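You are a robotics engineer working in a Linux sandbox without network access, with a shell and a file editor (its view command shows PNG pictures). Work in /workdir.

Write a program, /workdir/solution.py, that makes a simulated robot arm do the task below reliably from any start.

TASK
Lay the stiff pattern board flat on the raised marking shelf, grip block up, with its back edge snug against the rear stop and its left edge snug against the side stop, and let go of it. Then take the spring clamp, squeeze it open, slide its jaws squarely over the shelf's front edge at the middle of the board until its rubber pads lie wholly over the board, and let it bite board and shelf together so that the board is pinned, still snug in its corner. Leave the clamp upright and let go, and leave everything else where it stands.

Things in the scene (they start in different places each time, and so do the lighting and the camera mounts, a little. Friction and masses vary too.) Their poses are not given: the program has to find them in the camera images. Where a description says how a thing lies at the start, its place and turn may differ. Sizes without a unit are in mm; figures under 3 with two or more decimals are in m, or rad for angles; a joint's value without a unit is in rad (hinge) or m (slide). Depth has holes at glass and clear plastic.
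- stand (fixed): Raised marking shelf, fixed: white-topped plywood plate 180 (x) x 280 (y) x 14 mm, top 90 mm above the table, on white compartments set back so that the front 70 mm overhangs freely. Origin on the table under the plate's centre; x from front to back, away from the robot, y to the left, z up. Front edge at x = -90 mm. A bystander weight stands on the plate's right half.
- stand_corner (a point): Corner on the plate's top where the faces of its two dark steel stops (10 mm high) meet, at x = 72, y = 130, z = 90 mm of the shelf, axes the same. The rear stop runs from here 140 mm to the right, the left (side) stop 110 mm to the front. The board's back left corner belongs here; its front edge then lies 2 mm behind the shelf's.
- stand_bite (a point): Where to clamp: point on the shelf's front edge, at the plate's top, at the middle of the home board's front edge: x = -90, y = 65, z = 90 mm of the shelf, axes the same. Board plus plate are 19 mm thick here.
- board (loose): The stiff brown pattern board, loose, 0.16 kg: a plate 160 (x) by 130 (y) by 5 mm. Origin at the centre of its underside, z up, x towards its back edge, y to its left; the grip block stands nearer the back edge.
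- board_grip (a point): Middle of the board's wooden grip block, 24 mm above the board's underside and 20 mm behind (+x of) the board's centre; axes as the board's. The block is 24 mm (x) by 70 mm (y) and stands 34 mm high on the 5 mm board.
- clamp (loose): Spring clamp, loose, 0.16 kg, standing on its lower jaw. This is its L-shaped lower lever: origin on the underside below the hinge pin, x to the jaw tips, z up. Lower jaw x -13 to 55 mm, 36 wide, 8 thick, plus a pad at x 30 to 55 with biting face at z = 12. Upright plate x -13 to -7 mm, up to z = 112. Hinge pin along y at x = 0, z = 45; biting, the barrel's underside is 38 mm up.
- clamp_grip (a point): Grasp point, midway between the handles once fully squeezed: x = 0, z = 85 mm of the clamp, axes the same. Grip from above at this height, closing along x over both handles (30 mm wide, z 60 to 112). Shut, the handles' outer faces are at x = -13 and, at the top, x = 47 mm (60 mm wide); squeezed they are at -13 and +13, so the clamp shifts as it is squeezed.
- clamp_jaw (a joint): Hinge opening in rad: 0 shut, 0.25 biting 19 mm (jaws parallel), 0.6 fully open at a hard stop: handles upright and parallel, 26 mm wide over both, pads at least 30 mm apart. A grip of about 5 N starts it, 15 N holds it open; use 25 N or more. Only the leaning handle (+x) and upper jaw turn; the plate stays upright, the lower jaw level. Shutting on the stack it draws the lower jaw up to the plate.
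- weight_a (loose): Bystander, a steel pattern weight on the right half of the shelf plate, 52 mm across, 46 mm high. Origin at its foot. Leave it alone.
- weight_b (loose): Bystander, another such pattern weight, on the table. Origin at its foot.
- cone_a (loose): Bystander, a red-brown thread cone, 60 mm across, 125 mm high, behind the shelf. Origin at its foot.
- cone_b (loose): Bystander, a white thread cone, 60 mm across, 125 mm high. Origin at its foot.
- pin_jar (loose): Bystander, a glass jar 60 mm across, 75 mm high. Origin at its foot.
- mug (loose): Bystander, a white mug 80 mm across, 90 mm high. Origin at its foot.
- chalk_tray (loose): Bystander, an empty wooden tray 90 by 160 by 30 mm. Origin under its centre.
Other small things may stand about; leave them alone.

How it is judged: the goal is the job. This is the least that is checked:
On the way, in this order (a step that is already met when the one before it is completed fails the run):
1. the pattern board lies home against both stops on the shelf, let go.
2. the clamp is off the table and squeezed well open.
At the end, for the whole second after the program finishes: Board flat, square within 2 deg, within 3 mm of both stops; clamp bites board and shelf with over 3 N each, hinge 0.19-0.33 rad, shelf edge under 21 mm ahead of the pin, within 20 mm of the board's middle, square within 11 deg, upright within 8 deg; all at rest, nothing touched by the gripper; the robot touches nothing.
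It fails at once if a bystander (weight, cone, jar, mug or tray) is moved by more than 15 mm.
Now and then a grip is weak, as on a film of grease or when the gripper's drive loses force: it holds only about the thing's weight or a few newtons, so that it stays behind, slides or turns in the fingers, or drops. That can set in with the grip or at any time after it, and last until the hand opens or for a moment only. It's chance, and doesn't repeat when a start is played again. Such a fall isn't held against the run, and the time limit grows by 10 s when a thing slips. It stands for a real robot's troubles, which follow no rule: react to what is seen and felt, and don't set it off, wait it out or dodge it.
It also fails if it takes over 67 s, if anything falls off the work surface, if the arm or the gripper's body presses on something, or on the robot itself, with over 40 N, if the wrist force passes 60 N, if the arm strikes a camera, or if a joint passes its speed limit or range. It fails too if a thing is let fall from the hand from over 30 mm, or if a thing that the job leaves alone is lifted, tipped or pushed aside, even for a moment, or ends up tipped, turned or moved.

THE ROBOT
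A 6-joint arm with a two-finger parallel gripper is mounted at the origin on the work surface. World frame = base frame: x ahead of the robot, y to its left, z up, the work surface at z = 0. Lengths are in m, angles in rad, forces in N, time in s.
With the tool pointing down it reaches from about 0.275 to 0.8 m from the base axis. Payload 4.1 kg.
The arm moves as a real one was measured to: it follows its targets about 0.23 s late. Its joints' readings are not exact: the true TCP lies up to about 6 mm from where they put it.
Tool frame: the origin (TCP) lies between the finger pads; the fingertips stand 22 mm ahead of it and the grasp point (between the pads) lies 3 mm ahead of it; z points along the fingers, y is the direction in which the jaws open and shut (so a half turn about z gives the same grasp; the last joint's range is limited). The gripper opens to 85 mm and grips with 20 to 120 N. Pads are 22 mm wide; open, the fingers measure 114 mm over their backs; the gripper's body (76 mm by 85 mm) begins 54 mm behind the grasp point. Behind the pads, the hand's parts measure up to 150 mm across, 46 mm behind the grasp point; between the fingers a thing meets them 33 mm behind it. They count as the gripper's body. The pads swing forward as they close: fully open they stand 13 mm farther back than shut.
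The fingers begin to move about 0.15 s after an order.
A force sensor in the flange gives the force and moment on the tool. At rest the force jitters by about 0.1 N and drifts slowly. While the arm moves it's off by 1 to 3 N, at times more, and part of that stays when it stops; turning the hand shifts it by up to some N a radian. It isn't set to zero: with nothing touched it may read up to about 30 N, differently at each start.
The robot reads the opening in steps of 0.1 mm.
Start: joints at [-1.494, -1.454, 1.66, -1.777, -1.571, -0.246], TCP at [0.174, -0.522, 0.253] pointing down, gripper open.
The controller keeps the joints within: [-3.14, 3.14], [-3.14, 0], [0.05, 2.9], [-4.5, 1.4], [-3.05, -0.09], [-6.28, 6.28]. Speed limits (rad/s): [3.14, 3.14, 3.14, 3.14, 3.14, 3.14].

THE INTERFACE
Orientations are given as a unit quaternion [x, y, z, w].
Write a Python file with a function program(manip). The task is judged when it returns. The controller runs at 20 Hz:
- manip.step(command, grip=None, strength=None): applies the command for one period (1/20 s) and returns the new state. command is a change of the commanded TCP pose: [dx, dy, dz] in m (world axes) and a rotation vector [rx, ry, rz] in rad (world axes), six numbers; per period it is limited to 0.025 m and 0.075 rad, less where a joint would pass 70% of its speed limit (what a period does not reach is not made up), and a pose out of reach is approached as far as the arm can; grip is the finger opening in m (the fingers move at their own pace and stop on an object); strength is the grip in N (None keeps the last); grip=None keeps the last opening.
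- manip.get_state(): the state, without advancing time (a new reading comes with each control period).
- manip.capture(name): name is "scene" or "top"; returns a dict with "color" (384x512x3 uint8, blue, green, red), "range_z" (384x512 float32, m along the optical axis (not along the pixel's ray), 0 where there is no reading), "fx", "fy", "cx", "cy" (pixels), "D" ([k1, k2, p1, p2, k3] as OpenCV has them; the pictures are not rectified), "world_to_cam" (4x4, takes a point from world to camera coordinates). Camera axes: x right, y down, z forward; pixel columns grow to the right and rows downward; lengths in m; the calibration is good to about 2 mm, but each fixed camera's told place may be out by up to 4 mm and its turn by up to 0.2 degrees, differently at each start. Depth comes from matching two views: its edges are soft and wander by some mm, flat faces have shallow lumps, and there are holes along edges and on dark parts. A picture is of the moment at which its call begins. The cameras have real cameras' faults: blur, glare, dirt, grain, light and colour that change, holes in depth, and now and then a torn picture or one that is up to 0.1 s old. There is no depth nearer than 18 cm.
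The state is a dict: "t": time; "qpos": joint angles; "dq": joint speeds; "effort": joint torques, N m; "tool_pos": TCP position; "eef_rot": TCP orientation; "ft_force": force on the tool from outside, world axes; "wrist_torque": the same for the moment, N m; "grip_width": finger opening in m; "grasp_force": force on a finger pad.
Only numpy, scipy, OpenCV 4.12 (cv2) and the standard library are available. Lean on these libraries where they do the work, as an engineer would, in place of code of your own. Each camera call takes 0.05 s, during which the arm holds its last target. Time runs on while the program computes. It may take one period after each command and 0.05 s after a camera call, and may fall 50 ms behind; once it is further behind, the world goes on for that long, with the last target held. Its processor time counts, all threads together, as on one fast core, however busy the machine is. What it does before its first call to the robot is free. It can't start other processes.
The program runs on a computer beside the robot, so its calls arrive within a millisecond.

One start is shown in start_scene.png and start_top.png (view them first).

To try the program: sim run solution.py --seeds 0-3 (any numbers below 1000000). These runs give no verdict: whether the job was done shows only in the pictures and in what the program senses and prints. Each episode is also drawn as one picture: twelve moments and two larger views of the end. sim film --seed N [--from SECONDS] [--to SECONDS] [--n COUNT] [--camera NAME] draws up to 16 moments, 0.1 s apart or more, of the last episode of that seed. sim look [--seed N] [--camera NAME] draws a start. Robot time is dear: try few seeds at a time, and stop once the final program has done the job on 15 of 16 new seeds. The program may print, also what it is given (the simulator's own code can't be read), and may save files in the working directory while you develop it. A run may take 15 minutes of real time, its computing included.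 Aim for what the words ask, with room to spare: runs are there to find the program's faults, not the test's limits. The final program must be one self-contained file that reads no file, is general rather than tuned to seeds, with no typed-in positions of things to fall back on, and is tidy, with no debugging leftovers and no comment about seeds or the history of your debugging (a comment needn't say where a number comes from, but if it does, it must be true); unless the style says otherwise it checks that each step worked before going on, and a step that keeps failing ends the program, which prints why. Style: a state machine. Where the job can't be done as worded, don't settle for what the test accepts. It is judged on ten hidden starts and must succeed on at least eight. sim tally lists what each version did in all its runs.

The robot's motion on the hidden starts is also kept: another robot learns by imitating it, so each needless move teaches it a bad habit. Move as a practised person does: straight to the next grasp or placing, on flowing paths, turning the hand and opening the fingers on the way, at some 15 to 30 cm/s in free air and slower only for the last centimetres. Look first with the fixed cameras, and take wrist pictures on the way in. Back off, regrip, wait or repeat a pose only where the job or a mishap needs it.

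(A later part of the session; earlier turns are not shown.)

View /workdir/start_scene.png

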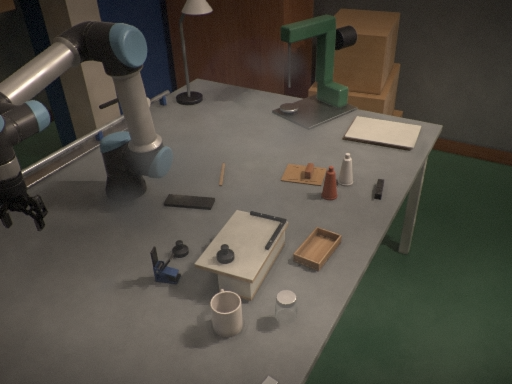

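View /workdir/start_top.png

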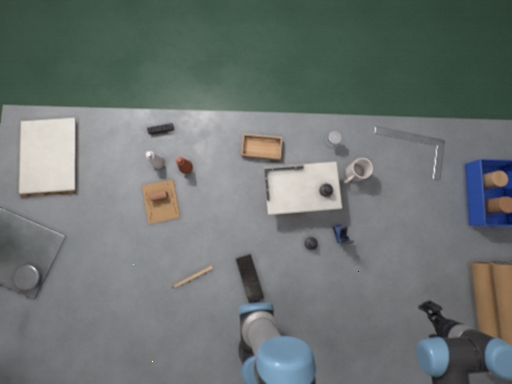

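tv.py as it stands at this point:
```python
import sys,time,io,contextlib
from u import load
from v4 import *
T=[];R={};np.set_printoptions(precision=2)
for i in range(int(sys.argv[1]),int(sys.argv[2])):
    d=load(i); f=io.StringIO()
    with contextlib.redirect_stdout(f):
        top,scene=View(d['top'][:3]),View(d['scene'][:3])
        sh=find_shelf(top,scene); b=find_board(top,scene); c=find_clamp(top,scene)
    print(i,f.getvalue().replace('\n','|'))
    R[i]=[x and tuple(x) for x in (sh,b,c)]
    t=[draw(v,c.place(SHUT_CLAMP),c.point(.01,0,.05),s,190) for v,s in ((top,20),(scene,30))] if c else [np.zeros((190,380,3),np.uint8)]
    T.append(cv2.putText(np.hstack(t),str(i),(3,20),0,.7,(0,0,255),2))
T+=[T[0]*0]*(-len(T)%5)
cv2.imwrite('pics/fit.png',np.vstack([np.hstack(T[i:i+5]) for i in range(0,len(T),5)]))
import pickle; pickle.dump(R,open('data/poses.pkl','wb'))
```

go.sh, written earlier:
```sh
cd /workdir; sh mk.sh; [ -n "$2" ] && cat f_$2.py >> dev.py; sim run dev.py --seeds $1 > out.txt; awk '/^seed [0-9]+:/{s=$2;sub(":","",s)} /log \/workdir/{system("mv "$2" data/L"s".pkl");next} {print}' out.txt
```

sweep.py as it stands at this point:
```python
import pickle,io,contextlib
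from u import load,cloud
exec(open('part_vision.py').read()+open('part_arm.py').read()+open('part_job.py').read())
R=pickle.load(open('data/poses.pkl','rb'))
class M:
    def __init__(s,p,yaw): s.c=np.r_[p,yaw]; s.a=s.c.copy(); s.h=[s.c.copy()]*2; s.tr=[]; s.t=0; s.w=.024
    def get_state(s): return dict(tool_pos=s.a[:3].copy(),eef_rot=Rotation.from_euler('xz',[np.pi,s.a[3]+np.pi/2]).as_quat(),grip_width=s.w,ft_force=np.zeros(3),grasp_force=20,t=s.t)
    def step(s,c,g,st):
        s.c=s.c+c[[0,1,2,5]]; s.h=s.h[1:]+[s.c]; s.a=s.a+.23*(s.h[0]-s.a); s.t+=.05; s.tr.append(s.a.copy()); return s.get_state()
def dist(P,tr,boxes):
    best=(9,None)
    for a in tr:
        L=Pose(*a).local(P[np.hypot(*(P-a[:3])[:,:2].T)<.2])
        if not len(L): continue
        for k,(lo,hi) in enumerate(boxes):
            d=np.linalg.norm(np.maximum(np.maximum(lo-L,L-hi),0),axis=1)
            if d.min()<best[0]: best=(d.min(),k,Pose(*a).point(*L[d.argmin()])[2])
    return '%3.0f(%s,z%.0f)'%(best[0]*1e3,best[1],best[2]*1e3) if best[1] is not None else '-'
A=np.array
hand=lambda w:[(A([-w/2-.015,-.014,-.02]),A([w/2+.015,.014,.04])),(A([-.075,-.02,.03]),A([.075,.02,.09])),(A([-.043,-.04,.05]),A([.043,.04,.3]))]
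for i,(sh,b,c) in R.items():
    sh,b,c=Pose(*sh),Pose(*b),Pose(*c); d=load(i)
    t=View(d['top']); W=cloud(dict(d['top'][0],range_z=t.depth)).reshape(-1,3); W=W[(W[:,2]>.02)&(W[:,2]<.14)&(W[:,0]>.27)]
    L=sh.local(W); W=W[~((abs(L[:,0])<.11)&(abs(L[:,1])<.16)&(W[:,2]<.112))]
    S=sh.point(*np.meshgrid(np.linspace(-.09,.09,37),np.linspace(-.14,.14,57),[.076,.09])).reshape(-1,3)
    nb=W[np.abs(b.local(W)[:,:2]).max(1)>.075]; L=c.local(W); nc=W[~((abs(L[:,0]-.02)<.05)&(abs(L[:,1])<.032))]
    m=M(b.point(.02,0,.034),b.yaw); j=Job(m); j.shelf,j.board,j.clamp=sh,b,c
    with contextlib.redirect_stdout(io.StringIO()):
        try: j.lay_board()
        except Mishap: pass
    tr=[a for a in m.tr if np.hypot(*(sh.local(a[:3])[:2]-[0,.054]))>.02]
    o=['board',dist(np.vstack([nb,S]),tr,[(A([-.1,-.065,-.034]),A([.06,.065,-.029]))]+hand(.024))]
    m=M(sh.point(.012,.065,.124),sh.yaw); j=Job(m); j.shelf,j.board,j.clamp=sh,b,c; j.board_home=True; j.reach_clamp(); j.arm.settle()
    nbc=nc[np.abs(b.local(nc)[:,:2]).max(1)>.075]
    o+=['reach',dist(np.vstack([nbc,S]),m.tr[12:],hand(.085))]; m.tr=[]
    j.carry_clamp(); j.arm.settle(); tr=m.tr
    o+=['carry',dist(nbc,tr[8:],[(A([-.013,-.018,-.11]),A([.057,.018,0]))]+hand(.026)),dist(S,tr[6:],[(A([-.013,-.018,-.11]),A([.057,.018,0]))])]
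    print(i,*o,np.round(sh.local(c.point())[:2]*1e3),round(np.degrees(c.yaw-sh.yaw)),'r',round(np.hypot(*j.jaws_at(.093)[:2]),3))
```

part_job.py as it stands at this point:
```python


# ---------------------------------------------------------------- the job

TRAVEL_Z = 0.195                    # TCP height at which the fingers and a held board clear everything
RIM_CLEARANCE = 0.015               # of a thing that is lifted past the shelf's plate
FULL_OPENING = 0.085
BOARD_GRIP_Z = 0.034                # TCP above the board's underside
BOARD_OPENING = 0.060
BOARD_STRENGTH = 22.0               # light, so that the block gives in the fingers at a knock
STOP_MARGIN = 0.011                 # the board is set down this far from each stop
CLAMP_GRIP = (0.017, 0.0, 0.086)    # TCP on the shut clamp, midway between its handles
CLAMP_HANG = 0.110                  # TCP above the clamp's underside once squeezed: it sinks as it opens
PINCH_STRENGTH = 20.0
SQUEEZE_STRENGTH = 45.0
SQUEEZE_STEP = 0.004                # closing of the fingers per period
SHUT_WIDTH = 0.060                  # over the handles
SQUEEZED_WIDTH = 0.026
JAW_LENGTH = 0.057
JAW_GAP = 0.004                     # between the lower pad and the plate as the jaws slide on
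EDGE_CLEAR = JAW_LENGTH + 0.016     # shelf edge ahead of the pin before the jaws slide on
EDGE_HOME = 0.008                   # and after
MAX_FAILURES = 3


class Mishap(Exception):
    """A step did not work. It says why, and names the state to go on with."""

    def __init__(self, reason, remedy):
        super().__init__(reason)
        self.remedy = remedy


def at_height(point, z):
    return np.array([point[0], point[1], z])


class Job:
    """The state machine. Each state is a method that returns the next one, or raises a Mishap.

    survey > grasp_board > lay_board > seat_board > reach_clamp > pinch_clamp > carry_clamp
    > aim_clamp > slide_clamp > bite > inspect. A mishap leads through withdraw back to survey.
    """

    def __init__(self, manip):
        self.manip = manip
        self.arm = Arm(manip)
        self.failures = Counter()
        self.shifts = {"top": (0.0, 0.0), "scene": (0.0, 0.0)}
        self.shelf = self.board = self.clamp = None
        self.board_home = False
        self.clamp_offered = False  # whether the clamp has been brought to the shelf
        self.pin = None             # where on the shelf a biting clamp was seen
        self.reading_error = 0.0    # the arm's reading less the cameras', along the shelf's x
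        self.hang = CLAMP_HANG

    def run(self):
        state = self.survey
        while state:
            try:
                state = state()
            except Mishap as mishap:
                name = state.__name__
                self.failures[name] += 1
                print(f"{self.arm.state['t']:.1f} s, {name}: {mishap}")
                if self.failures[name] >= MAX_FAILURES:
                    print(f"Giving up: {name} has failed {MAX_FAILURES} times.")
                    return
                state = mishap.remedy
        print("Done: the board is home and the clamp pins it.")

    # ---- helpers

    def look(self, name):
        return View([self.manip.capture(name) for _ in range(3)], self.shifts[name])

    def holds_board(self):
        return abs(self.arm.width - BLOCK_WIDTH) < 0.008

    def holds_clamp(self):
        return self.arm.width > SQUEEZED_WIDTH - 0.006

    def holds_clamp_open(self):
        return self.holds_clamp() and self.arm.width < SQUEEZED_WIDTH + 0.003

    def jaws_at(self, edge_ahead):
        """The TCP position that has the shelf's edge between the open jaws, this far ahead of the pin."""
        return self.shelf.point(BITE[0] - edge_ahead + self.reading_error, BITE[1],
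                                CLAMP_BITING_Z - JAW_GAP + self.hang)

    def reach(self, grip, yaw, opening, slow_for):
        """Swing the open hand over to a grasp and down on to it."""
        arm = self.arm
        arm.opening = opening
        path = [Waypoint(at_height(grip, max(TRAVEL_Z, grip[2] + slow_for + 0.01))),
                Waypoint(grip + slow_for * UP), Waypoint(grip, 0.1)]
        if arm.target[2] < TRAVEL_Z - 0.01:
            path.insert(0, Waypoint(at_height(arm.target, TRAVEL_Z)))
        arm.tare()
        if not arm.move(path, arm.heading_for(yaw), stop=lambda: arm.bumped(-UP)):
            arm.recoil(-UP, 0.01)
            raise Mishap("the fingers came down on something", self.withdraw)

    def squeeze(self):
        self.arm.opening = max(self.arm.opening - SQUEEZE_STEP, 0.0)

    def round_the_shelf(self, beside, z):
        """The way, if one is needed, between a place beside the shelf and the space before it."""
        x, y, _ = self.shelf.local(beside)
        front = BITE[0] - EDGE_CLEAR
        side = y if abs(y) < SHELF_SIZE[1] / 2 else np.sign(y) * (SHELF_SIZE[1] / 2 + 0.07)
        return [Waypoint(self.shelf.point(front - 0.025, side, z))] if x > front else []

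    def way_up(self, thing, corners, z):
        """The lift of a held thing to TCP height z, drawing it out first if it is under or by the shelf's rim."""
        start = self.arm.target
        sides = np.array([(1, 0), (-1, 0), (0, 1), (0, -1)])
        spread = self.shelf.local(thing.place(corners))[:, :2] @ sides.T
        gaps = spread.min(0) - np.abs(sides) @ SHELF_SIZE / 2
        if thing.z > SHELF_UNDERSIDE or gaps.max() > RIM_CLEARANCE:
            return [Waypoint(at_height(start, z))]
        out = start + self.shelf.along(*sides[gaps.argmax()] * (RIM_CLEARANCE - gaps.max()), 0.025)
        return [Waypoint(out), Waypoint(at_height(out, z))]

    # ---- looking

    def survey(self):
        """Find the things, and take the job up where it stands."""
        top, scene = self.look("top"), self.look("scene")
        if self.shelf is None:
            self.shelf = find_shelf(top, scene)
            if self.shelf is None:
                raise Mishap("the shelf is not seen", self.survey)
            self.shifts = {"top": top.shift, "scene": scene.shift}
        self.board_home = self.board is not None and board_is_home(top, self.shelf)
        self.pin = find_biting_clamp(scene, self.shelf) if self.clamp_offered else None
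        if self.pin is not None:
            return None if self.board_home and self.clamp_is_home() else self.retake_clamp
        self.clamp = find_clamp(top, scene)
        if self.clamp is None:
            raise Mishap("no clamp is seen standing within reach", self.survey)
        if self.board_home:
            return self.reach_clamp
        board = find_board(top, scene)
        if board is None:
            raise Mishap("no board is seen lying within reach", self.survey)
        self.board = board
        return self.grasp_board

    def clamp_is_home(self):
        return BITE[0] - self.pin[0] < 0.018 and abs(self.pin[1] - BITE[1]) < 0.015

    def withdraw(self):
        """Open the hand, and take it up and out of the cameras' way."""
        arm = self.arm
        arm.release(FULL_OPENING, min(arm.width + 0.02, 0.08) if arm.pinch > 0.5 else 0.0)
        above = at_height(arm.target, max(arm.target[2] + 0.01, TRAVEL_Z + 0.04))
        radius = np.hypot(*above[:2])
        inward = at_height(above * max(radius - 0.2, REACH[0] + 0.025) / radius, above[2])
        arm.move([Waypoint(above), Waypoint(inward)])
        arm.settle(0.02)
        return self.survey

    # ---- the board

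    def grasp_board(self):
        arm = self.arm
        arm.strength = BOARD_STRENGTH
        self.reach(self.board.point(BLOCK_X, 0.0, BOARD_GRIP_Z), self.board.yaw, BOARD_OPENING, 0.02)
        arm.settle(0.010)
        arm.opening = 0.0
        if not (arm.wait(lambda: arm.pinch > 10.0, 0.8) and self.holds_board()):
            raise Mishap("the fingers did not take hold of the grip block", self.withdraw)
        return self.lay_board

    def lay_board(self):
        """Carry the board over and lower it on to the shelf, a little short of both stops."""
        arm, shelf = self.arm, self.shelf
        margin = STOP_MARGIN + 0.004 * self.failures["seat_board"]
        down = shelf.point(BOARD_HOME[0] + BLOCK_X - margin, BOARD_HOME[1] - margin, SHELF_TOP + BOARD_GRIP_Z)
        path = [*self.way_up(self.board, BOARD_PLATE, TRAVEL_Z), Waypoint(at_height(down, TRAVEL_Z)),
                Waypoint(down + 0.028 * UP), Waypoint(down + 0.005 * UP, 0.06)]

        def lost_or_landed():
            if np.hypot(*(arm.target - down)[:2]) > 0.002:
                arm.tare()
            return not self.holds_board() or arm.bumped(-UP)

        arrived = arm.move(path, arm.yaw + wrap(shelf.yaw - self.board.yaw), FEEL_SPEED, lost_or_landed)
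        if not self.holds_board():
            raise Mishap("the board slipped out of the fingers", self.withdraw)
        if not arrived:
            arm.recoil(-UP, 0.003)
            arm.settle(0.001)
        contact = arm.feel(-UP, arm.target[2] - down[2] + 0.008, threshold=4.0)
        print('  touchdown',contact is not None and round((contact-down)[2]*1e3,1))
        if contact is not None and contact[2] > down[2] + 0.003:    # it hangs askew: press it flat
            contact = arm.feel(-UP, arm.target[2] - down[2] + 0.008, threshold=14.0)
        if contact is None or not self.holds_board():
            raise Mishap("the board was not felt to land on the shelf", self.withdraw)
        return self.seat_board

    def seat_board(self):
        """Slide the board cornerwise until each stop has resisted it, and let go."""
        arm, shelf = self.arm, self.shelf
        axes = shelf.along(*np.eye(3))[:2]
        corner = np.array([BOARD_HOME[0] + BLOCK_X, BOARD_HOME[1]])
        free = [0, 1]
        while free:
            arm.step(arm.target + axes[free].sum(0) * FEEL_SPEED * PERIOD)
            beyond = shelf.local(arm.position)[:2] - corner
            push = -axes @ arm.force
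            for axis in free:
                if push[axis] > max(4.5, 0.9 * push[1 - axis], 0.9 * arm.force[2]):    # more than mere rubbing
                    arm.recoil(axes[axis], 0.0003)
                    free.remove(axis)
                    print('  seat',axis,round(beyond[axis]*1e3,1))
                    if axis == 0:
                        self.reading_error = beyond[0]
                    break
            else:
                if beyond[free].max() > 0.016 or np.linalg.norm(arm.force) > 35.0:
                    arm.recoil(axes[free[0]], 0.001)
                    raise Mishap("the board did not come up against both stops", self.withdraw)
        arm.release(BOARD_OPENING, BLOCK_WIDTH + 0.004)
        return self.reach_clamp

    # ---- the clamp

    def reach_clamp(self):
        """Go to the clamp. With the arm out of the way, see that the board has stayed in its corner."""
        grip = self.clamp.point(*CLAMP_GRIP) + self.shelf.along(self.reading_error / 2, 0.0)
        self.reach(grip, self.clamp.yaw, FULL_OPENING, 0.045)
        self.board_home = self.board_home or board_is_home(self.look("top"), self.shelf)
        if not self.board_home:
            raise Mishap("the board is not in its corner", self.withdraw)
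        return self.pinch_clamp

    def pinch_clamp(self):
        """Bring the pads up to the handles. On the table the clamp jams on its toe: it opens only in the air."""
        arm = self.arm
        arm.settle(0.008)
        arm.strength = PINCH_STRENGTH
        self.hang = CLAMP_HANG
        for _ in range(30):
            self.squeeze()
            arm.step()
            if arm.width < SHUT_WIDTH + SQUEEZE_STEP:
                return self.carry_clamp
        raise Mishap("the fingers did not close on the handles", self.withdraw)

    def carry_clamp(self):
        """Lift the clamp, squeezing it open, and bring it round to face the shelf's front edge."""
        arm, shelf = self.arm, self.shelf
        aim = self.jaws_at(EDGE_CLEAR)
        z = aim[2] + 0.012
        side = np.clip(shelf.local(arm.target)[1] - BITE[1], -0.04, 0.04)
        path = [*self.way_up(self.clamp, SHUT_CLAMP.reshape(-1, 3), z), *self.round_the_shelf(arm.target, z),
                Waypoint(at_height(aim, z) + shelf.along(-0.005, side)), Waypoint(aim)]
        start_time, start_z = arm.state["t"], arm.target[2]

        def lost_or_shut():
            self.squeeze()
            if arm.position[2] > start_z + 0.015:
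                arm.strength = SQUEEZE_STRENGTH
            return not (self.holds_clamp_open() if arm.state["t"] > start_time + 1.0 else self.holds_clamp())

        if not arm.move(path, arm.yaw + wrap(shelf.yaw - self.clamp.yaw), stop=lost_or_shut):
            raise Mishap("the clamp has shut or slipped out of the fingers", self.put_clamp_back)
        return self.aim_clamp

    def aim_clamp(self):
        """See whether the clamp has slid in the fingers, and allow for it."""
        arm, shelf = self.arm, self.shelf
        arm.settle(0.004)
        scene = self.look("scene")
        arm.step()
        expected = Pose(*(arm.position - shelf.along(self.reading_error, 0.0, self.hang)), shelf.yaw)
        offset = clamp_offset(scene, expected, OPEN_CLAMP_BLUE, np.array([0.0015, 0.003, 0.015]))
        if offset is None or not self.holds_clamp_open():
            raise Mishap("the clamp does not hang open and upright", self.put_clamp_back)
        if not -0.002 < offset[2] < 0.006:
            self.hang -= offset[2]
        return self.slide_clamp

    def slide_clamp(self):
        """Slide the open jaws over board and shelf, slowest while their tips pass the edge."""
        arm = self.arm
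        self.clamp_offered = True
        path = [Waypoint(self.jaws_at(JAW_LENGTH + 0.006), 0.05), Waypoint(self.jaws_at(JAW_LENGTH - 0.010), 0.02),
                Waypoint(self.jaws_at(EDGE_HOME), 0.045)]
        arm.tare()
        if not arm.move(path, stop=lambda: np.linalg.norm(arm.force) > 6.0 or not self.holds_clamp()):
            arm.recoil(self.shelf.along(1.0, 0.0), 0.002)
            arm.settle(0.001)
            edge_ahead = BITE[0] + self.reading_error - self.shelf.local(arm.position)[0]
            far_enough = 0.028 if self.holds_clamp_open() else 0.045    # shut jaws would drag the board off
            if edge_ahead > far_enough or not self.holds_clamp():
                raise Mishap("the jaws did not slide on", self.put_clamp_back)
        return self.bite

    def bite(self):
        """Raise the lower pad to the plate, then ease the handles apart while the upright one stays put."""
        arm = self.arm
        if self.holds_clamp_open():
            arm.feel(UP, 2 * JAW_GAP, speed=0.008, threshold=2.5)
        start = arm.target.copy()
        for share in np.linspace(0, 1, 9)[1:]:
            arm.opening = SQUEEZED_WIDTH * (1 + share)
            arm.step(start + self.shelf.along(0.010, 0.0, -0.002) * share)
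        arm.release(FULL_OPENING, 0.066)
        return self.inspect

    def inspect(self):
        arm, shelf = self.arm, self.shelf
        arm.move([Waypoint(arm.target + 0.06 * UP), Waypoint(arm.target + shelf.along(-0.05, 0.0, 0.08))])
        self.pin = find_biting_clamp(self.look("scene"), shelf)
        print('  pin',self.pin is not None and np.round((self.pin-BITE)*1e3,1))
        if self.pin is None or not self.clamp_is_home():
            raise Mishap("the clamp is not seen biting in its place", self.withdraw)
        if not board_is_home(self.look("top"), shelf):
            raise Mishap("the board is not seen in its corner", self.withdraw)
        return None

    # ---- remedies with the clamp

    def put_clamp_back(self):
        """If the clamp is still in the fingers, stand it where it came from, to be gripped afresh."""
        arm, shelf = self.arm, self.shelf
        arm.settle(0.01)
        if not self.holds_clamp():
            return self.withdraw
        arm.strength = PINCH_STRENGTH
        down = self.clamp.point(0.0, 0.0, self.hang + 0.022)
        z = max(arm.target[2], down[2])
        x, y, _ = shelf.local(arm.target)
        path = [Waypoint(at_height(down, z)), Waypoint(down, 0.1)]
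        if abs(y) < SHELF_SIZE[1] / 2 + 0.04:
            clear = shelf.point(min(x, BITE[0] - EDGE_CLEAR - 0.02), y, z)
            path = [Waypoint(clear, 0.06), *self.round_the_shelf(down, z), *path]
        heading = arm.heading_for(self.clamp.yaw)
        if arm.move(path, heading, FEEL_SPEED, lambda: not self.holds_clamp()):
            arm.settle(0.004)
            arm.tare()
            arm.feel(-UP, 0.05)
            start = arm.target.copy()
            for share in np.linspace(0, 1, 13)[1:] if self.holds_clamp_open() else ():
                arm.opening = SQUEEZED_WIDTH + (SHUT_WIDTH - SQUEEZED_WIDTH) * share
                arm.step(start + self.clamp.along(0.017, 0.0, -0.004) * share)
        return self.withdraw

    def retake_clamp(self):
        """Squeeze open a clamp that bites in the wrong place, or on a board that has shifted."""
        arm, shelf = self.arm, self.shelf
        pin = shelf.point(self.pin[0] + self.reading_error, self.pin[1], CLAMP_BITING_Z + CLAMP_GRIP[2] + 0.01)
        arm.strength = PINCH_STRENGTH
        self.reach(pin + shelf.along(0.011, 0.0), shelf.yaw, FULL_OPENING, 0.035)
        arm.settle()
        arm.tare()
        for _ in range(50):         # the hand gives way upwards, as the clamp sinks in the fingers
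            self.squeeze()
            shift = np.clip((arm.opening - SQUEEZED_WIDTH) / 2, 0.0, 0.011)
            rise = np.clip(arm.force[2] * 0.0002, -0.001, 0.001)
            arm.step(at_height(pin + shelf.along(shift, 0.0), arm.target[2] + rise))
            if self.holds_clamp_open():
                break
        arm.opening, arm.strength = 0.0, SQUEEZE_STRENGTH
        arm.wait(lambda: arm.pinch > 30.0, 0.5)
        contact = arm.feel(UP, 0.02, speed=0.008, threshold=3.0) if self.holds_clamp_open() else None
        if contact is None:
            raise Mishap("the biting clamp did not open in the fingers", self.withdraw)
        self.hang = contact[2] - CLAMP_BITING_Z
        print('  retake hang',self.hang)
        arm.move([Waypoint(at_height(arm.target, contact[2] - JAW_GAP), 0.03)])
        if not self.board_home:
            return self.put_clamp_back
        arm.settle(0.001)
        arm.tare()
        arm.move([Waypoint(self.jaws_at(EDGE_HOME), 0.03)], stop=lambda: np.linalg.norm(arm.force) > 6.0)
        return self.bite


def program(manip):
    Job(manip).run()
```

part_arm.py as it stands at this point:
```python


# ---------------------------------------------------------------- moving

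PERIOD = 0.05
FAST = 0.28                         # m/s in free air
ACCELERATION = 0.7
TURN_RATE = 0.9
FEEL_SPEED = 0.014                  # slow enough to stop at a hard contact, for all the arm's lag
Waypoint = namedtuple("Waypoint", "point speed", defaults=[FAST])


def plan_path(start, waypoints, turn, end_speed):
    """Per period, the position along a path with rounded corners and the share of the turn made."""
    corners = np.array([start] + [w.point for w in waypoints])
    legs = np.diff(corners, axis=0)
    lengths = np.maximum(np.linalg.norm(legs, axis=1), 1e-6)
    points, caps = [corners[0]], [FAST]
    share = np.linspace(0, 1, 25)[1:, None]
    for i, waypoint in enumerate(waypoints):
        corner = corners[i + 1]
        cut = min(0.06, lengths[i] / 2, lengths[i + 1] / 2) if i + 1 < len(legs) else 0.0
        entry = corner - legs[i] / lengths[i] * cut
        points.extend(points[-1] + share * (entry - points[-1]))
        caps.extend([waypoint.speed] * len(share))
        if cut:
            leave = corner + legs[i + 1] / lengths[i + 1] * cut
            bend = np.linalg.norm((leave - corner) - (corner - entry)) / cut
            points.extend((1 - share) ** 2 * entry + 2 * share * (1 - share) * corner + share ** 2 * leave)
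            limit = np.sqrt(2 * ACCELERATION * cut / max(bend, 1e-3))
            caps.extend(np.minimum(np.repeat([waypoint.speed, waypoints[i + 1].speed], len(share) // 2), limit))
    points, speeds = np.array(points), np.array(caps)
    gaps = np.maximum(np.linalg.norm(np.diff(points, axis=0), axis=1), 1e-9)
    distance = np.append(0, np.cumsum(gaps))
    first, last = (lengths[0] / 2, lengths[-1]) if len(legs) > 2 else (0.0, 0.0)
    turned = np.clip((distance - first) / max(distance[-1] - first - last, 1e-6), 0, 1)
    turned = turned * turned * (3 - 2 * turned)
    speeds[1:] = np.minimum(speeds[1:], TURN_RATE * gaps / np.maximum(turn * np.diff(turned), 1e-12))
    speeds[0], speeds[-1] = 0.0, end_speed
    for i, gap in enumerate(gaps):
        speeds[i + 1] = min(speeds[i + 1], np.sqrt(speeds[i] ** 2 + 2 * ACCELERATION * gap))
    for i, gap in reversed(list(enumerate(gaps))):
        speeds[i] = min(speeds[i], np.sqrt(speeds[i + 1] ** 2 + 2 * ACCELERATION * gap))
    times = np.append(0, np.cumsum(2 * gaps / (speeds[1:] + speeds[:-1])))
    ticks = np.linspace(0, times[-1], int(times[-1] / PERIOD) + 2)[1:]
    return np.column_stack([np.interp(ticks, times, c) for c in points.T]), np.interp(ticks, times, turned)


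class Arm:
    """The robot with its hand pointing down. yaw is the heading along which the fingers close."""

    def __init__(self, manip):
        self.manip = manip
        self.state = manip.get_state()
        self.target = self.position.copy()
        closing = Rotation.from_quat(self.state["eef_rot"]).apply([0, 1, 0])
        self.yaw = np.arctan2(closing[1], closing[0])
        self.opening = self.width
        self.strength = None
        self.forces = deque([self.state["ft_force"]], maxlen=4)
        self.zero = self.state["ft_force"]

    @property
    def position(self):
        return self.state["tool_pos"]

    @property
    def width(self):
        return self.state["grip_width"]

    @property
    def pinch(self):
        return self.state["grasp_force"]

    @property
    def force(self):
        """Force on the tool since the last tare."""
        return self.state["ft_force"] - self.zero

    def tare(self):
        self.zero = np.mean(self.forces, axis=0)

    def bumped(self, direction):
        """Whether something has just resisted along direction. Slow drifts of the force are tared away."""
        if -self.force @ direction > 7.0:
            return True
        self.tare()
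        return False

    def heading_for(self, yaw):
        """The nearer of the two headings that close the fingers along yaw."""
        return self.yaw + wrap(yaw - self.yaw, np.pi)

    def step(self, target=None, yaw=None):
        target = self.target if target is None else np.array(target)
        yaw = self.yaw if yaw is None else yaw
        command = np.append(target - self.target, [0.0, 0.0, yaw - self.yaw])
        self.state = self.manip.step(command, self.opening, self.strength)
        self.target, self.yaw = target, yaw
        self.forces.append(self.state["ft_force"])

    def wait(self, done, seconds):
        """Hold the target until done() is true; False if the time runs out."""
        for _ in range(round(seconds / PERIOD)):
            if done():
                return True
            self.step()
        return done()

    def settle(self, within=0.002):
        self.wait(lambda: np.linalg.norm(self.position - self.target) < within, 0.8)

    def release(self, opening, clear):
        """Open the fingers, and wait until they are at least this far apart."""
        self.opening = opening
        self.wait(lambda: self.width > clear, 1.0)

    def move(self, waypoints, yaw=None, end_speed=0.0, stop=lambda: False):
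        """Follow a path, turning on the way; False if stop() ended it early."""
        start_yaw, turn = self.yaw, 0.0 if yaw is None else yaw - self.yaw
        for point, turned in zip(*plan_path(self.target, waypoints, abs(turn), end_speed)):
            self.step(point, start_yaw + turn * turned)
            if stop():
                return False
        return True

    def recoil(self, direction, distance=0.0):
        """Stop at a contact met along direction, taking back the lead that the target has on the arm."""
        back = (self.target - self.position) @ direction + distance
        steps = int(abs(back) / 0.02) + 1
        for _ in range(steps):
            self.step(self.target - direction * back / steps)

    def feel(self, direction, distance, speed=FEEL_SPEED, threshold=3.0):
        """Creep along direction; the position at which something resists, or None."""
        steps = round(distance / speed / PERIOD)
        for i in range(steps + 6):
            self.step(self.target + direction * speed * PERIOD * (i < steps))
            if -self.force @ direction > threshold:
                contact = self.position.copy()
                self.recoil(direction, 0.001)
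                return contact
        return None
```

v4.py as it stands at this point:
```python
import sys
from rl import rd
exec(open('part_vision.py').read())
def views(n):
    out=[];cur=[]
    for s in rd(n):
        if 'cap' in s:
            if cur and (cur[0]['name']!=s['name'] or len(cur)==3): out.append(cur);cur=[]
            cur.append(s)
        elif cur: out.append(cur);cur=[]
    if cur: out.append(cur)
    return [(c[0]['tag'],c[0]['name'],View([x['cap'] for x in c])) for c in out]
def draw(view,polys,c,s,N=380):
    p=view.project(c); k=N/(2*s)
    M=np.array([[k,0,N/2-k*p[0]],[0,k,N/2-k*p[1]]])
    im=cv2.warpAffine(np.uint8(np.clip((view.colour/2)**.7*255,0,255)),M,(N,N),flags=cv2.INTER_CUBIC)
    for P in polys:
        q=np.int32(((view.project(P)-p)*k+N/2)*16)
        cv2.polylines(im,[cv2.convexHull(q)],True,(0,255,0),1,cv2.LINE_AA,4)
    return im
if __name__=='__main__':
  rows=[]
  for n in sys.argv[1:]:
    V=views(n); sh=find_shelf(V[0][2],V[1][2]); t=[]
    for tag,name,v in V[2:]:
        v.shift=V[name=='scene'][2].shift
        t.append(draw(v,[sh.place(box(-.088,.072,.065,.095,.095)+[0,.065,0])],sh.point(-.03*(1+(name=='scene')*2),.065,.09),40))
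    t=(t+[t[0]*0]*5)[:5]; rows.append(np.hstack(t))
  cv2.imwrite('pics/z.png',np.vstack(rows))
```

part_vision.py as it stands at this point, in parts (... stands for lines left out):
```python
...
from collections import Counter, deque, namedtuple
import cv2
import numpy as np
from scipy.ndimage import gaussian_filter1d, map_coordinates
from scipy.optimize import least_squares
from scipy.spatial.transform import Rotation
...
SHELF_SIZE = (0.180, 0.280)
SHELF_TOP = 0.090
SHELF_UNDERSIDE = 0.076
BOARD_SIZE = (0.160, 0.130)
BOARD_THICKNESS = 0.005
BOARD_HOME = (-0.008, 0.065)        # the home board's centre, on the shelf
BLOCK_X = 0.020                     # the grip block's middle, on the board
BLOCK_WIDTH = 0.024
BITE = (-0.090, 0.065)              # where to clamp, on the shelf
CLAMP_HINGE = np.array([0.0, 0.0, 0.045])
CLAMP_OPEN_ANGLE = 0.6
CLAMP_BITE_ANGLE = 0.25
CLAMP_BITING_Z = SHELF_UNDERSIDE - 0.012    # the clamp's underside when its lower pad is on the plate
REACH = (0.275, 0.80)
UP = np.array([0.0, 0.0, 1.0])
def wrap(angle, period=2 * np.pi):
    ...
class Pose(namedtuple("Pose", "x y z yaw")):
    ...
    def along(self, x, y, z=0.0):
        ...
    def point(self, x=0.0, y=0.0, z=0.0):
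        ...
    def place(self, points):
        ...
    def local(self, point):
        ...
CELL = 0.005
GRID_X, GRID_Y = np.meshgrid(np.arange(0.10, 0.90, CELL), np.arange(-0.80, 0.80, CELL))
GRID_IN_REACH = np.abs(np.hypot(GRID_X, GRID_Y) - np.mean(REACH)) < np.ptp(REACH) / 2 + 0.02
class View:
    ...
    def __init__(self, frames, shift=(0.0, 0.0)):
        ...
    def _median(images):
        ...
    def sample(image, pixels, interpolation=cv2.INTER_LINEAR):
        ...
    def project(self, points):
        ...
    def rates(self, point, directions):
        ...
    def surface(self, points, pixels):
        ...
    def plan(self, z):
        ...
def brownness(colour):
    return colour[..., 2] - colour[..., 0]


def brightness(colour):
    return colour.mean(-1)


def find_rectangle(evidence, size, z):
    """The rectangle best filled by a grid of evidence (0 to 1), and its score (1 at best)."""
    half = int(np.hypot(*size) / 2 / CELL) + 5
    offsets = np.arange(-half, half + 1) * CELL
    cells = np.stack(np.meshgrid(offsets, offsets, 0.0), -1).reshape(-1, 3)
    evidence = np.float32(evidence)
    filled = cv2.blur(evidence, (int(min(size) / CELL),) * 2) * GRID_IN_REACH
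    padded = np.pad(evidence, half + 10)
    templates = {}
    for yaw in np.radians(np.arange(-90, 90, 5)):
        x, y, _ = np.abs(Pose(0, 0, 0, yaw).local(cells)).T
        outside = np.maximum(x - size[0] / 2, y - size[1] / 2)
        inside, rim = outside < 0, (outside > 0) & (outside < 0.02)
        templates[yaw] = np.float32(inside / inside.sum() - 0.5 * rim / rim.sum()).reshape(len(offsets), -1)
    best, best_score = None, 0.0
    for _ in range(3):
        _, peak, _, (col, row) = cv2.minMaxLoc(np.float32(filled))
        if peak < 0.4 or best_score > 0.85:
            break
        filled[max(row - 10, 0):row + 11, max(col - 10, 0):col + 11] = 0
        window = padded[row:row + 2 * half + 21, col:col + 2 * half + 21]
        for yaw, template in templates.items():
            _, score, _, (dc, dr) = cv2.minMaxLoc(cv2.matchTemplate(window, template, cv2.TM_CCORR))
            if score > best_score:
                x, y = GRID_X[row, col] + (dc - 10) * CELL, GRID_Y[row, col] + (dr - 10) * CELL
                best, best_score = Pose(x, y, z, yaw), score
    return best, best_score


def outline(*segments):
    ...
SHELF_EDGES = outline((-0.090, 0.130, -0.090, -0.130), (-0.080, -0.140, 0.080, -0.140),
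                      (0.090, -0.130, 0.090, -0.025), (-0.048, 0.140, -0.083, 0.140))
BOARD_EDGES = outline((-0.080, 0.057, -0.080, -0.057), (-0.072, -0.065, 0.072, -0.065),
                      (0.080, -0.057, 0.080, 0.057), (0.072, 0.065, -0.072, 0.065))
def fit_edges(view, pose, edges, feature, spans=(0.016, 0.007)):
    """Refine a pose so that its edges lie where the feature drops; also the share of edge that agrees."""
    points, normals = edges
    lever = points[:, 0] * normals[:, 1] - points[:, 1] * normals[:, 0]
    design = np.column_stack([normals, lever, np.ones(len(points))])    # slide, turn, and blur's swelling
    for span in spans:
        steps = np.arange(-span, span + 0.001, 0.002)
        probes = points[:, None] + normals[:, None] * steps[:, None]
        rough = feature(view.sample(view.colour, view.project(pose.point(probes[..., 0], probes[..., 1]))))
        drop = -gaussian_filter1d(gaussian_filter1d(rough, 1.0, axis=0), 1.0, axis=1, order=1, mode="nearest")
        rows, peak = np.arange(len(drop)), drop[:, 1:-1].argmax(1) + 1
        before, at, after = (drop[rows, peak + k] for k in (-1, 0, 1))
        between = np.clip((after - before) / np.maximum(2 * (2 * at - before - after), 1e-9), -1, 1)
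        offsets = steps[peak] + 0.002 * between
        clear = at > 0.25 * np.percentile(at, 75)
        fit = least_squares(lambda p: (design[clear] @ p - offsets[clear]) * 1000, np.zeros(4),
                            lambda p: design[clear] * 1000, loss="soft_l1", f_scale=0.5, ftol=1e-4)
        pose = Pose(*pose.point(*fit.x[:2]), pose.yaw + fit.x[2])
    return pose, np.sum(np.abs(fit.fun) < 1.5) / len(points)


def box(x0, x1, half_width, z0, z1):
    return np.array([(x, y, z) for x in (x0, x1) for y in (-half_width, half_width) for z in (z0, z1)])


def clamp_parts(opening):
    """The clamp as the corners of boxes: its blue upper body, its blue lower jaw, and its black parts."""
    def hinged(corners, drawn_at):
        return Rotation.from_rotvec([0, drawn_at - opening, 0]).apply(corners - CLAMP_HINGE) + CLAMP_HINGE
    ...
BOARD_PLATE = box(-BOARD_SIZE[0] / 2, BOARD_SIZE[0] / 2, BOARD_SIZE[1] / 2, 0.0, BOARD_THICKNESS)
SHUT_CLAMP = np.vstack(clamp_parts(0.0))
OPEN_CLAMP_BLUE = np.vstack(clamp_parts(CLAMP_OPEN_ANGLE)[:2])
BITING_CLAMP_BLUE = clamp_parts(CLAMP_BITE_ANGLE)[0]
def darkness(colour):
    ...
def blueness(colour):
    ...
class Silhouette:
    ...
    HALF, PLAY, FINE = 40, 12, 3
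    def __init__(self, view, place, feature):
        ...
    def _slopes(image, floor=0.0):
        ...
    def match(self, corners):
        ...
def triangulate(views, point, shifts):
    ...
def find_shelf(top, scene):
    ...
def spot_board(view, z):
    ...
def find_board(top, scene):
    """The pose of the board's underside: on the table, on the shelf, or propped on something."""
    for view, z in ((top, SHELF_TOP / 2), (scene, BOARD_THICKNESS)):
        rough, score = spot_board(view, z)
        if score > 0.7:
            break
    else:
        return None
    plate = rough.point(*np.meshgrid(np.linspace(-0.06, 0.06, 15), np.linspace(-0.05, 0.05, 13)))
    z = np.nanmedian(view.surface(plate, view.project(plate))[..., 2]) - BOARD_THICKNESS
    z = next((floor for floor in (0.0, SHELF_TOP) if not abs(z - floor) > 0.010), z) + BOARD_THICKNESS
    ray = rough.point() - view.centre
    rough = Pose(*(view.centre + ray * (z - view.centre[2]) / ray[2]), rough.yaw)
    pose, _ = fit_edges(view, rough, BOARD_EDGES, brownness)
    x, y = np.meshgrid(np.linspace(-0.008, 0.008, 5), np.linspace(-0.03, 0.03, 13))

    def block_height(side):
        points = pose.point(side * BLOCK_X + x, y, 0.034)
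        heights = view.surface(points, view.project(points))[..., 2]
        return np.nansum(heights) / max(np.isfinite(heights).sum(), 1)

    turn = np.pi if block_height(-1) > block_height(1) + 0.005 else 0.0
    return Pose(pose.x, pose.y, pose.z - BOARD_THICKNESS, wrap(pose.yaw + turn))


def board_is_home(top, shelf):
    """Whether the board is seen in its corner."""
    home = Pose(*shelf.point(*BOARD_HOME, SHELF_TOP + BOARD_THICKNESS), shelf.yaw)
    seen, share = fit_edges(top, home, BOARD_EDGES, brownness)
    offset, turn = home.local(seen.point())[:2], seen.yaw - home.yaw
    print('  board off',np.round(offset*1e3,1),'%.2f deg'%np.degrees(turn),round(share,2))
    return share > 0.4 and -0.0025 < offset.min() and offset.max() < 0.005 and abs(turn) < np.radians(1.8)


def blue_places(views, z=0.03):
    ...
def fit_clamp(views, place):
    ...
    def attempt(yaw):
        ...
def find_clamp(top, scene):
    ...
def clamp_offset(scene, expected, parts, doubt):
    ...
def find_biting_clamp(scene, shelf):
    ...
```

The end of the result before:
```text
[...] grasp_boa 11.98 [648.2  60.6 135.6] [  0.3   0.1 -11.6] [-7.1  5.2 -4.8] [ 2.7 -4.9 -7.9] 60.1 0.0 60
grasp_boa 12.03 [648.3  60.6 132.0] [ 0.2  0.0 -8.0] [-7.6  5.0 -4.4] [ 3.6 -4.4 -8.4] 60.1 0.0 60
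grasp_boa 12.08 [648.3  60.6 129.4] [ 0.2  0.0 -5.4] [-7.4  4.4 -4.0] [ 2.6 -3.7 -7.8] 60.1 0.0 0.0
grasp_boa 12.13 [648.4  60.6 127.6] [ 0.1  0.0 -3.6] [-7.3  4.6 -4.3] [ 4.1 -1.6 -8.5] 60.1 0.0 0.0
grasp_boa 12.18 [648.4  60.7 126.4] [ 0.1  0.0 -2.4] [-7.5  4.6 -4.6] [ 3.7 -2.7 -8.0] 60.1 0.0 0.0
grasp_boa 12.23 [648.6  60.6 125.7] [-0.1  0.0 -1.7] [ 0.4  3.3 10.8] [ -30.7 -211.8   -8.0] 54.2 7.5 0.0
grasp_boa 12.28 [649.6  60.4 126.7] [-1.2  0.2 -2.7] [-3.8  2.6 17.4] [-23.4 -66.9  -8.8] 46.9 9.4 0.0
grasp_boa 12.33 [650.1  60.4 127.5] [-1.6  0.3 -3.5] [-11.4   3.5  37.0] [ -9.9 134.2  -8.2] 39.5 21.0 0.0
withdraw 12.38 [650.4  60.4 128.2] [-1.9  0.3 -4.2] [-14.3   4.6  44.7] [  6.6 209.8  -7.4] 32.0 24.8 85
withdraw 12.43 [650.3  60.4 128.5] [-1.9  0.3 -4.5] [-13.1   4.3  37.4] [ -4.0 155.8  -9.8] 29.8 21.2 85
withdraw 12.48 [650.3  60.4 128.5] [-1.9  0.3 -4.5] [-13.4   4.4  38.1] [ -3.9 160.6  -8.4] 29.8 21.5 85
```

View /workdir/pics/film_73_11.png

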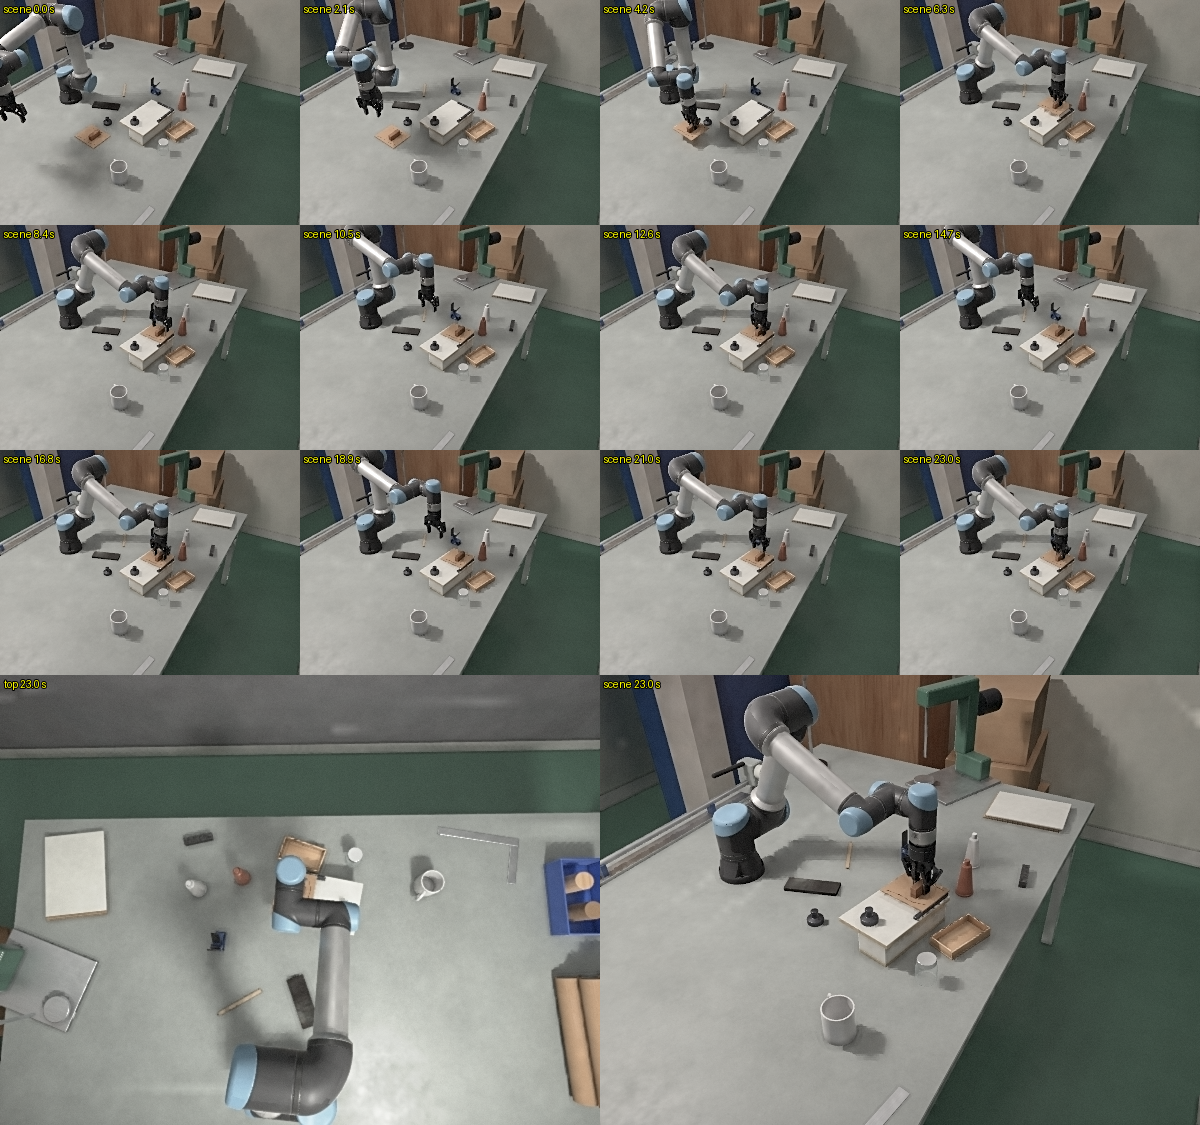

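```bash
cd /workdir; python3 - <<'E'
def rep(s,a,b):
    assert s.count(a)==1,a
    return s.replace(a,b)
s=open('part_job.py').read()
a,b=s.index("        free = [0, 1]"),s.index("        arm.release(BOARD_OPENING, BLOCK")
s=s[:a]+'''        free = np.array([True, True])
        while free.any():
            arm.step(arm.target + axes[free].sum(0) * FEEL_SPEED * PERIOD / free.sum() ** 0.25)
            beyond = shelf.local(arm.position)[:2] - corner
            push = -axes @ arm.force
            rubbing = 0.7 * np.maximum(push[::-1], arm.force[2])
            met = free & (push > np.maximum(4.0, rubbing))
            if met.any():
                arm.recoil(axes[met].sum(0) / np.sqrt(met.sum()), 0.0003)
                print('  seat',met,np.round(beyond*1e3,1))
                self.reading_error = beyond[0] if met[0] else self.reading_error
                free &= ~met
            elif beyond[free].max() > 0.016 or np.linalg.norm(arm.force) > 42.0:
                arm.recoil(axes.sum(0) / np.sqrt(2), 0.001)
                raise Mishap("the board did not come up against both stops", self.withdraw)
'''.replace(" / free.sum() ** 0.25","")+s[b:]
s=rep(s,"down[2] + 0.008, threshold=4.0)","down[2] + 0.008)")
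s=rep(s,'''        arm.opening = 0.0
        if not (arm.wait(lambda: arm.pinch > 10.0, 0.8) and self.holds_board()):
            raise Mishap("the fingers did not take hold of the grip block", self.withdraw)
        return self.lay_board
''','''        arm.opening = 0.0
        for _ in range(16):         # the hand gives way if the fingertips scrape the board
            arm.step(arm.target + 0.003 * UP * (arm.force[2] > 8.0))
            if arm.pinch > 10.0 and self.holds_board():
                return self.lay_board
        raise Mishap("the fingers did not take hold of the grip block", self.withdraw)
''')
s=rep(s,"abs(self.arm.width - BLOCK_WIDTH) < 0.008","abs(self.arm.width - BLOCK_WIDTH) < 0.005")
s=rep(s,"if not -0.002 < offset[2] < 0.006:","if not -0.004 < offset[2] < 0.007:      # less is within the picture's error")
open('part_job.py','w').write(s)
s=open('part_arm.py').read()
s=rep(s,"FEEL_SPEED = 0.014 ","FEEL_SPEED = 0.012 ")
open('part_arm.py','w').write(s)
s=open('part_vision.py').read()
s=rep(s,'''    z = np.nanmedian(view.surface(plate, view.project(plate))[..., 2]) - BOARD_THICKNESS
    z = next((floor for floor in (0.0, SHELF_TOP) if not abs(z - floor) > 0.010), z) + BOARD_THICKNESS
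''','''    heights = view.surface(plate, view.project(plate))[..., 2] - BOARD_THICKNESS
    z = np.nanmedian(heights) if np.isfinite(heights).any() else 0.0
    print('  board z %.1f'%(z*1e3))
    z = next((floor for floor in (0.0, SHELF_TOP) if -0.012 < z - floor < 0.005), z) + BOARD_THICKNESS
''')
open('part_vision.py','w').write(s)
E
OMP_NUM_THREADS=1 python3 tv.py 9 49 | grep -o "board z [-0-9.]*" | awk '{printf "%s ",$3}'; echo; sh go.sh 11 stop; sh go.sh 15
```

```text
0.5 1.2 -0.9 0.4 -0.2 1.0 -0.3 1.0 -1.3 -0.9 -1.0 2.4 -1.6 0.7 0.3 1.2 1.2 0.4 -1.0 0.5 0.9 1.0 0.2 0.5 0.5 0.5 -0.2 -0.3 -0.0 -0.9 2.8 3.1 0.3 -0.1 0.5 1.0 1.3 0.3 1.2 2.0 
seed 11: ran (28.35 s, 0.75 s of it while the program computed)
  peaks (forces smoothed over 0.04 s; joint_speed as a share of its limit): {'wrist_N': 35.55, 'joint_speed': 0.35}
  printed:
      clamp [0.87 0.85] [[0.1, -0.0], [0.0, -0.3]] -3
      board z -0.6
      touchdown 11.2
    7.8 s, seat_board: the board did not come up against both stops
      board off [13.7 17.3] 0.43 deg 0.85
      clamp [0.85 0.8 ] [[0.1, 0.1], [0.1, -0.4]] -3
      board z 98.4
      touchdown -1.4
      seat [False  True] [3.2 2.9]
      seat [ True False] [6.1 2.7]
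      board off [2.6 2.1] 0.09 deg 0.92
      held clamp 0.69 [-0.1 -0.1] [-0.1 -0.2  0.3]
      held clamp 0.66 [1.6 0.8] [ 7.1  0.1 -0. ]
      pin [-12.9   0.1]
      board off [2.9 1.1] 0.13 deg 0.8
    Done: the board is home and the clamp pins it.
seed 11 drawn, picture: /workdir/pics/film_74_11.png
1 run
seed 15: ran (21.4 s, 0.2 s of it while the program computed)
  peaks (forces smoothed over 0.04 s; joint_speed as a share of its limit): {'wrist_N': 25.48, 'joint_speed': 0.25}
  printed:
      clamp [0.79 0.9 ] [[0.3, 0.1], [0.4, -0.3]] 15
      board z -0.1
      touchdown -0.6
      seat [ True False] [1.6 1.9]
      seat [False  True] [1.8 2.2]
      board off [-0.   0.3] 0.24 deg 0.99
      held clamp 0.64 [ 0.7 -0.4] [0.5 2.1 0.6]
      held clamp 0.60 [2.2 0.9] [ 9.7  0.8 -0. ]
      pin [-10.3   0.8]
      board off [-0.3  0.3] 0.15 deg 0.91
    Done: the board is home and the clamp pins it.
seed 15 drawn, picture: /workdir/pics/film_75_15.png
1 run
```

```bash
cd /workdir; python3 - <<'E'
def rep(s,a,b):
    assert s.count(a)==1,a
    return s.replace(a,b)
s=open('part_vision.py').read()
s=rep(s,'''def board_is_home(top, shelf):
    """Whether the board is seen in its corner."""''','''def board_is_home(top, shelf, slack):
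    """Whether the board is seen in its corner, with no more than this gap at either stop."""''')
s=rep(s,"-0.0025 < offset.min() and offset.max() < 0.005","-slack < offset.min() and offset.max() < 0.006")
s=rep(s,"            rough = feature(" if False else "rough = feature(view.sample","profiles = feature(view.sample").replace("gaussian_filter1d(rough, 1.0","gaussian_filter1d(profiles, 1.0")
s=rep(s,'''def find_rectangle(evidence, size, z):
    """The rectangle best filled by a grid of evidence (0 to 1), and its score (1 at best)."""''','''def find_rectangle(evidence, size, z):
    """The rectangle best filled by a grid of evidence (0 to 1), and its score (1 at best).

    Its x axis is taken to point away from the robot.
    """''')
s=rep(s,"def box(x0, x1, half_width, z0, z1):\n",'def box(x0, x1, half_width, z0, z1):\n    """The corners of a box that is centred on y = 0."""\n')
open('part_vision.py','w').write(s)
s=open('part_job.py').read()
s=s.replace('board_is_home(top, self.shelf)','self.sees_board_home(top)').replace('board_is_home(self.look("top"), self.shelf)','self.sees_board_home(self.look("top"))').replace('board_is_home(self.look("top"), shelf)','self.sees_board_home(self.look("top"))')
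s=rep(s,'''    def clamp_is_home(self):
''','''    def sees_board_home(self, top):
        """Glare can bias the picture, so it is given more slack once the board has been felt home twice."""
        return board_is_home(top, self.shelf, 0.005 if self.seatings > 1 else 0.0025)

    def clamp_is_home(self):
''')
s=rep(s,"        self.board_home = False\n","        self.board_home = False\n        self.seatings = 0           # how often both stops have been felt\n")
s=rep(s,"        arm.release(BOARD_OPENING, BLOCK","        self.seatings += 1\n        arm.release(BOARD_OPENING, BLOCK")
s=rep(s,'''        print("Done: the board is home and the clamp pins it.")''','''        ahead, aside = 1000 * (BITE - self.pin)
        print(f"Done: the board is home and clamped {abs(aside):.0f} mm off its middle, "
              f"with the shelf's edge {ahead:.0f} mm ahead of the pin.")''')
s=rep(s,'''            start = arm.target.copy()
            for share in np.linspace(0, 1, 13)[1:] if self.holds_clamp_open() else ():
                arm.opening = SQUEEZED_WIDTH + (SHUT_WIDTH - SQUEEZED_WIDTH) * share
                arm.step(start + self.clamp.along(0.017, 0.0, -0.004) * share)
''','''            if self.holds_clamp_open():
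                self.ease_apart(SHUT_WIDTH, self.clamp.along(CLAMP_GRIP[0], 0.0, -0.004))
''')
s=rep(s,'''        start = arm.target.copy()
        for share in np.linspace(0, 1, 9)[1:]:
            arm.opening = SQUEEZED_WIDTH * (1 + share)
            arm.step(start + self.shelf.along(0.010, 0.0, -0.002) * share)
''','''        self.ease_apart(0.052, self.shelf.along(0.010, 0.0, -0.002))
''')
s=rep(s,'''    def round_the_shelf''','''    def ease_apart(self, width, shift):
        """Let the handles spread to a width while the hand shifts, so that the upright one stays put."""
        arm = self.arm
        start = arm.target.copy()
        for share in np.linspace(0, 1, round((width - SQUEEZED_WIDTH) / 0.003))[1:]:
            arm.opening = SQUEEZED_WIDTH + (width - SQUEEZED_WIDTH) * share
            arm.step(start + shift * share)

    def round_the_shelf''')
s=rep(s,"Raise the lower pad to the plate, then ease the handles apart while the upright one stays put.","Raise the lower pad to the plate and let the jaws shut.")
s=rep(s,"    def inspect(self):\n",'    def inspect(self):\n        """Lift the hand off the handles and see that the job is done."""\n')
s=rep(s,"    def grasp_board(self):\n",'    def grasp_board(self):\n        """Take the grip block across its narrow side, which centres and squares the board in the hand."""\n')
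s=rep(s,"    def squeeze(self):\n",'    def squeeze(self):\n        """Order the fingers one period\'s worth further shut."""\n')
s=rep(s,"Swing the open hand over to a grasp and down on to it.","Swing the open hand over to a grasp and down on to it, more slowly for the last stretch.")
open('part_job.py','w').write(s)
E
cat > fin.sh <<'E'
cd /workdir; cat part_vision.py part_arm.py part_job.py | grep -v "^ *print('" > solution.py
E
sh fin.sh; awk 'length>120' solution.py; wc -l solution.py; sim run solution.py --seeds 100-107 | grep -v "printed:"
```

```text
936 solution.py
seed 100: ran (21.12 s, 0.72 s of it while the program computed)
  peaks (forces smoothed over 0.04 s; joint_speed as a share of its limit): {'wrist_N': 18.13, 'joint_speed': 0.31}
    Done: the board is home and clamped 0 mm off its middle, with the shelf's edge 14 mm ahead of the pin.
seed 101: ran (22.56 s, 0.51 s of it while the program computed)
  peaks (forces smoothed over 0.04 s; joint_speed as a share of its limit): {'wrist_N': 17.95, 'joint_speed': 0.26}
    Done: the board is home and clamped 2 mm off its middle, with the shelf's edge 8 mm ahead of the pin.
seed 102: ran (23.27 s, 0.53 s of it while the program computed)
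  peaks (forces smoothed over 0.04 s; joint_speed as a share of its limit): {'wrist_N': 17.68, 'joint_speed': 0.27}
    Done: the board is home and clamped 1 mm off its middle, with the shelf's edge 10 mm ahead of the pin.
seed 103: ran (21.02 s, 0.47 s of it while the program computed)
  peaks (forces smoothed over 0.04 s; joint_speed as a share of its limit): {'wrist_N': 25.35, 'joint_speed': 0.24}
    Done: the board is home and clamped 3 mm off its middle, with the shelf's edge 9 mm ahead of the pin.
seed 104: ran (20.16 s, 0.46 s of it while the program computed)
  peaks (forces smoothed over 0.04 s; joint_speed as a share of its limit): {'wrist_N': 27.59, 'joint_speed': 0.3}
    Done: the board is home and clamped 1 mm off its middle, with the shelf's edge 12 mm ahead of the pin.
seed 105: ran (24.04 s, 0.44 s of it while the program computed)
  peaks (forces smoothed over 0.04 s; joint_speed as a share of its limit): {'wrist_N': 16.48, 'joint_speed': 0.31}
    Done: the board is home and clamped 2 mm off its middle, with the shelf's edge 11 mm ahead of the pin.
seed 106: ran (20.97 s, 0.47 s of it while the program computed)
  peaks (forces smoothed over 0.04 s; joint_speed as a share of its limit): {'wrist_N': 22.76, 'joint_speed': 0.32}
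    Done: the board is home and clamped 1 mm off its middle, with the shelf's edge 12 mm ahead of the pin.
seed 107: ran (23.92 s, 0.52 s of it while the program computed)
  peaks (forces smoothed over 0.04 s; joint_speed as a share of its limit): {'wrist_N': 22.46, 'joint_speed': 0.3}
    Done: the board is home and clamped 4 mm off its middle, with the shelf's edge 8 mm ahead of the pin.
seed 100 drawn, picture: /workdir/pics/film_83_100.png
seed 101 drawn, picture: /workdir/pics/film_83_101.png
seed 102 drawn, picture: /workdir/pics/film_83_102.png
seed 103 drawn, picture: /workdir/pics/film_83_103.png
seed 104 drawn, picture: /workdir/pics/film_83_104.png
seed 105 drawn, picture: /workdir/pics/film_83_105.png
seed 106 drawn, picture: /workdir/pics/film_83_106.png
seed 107 drawn, picture: /workdir/pics/film_83_107.png
8 run
```

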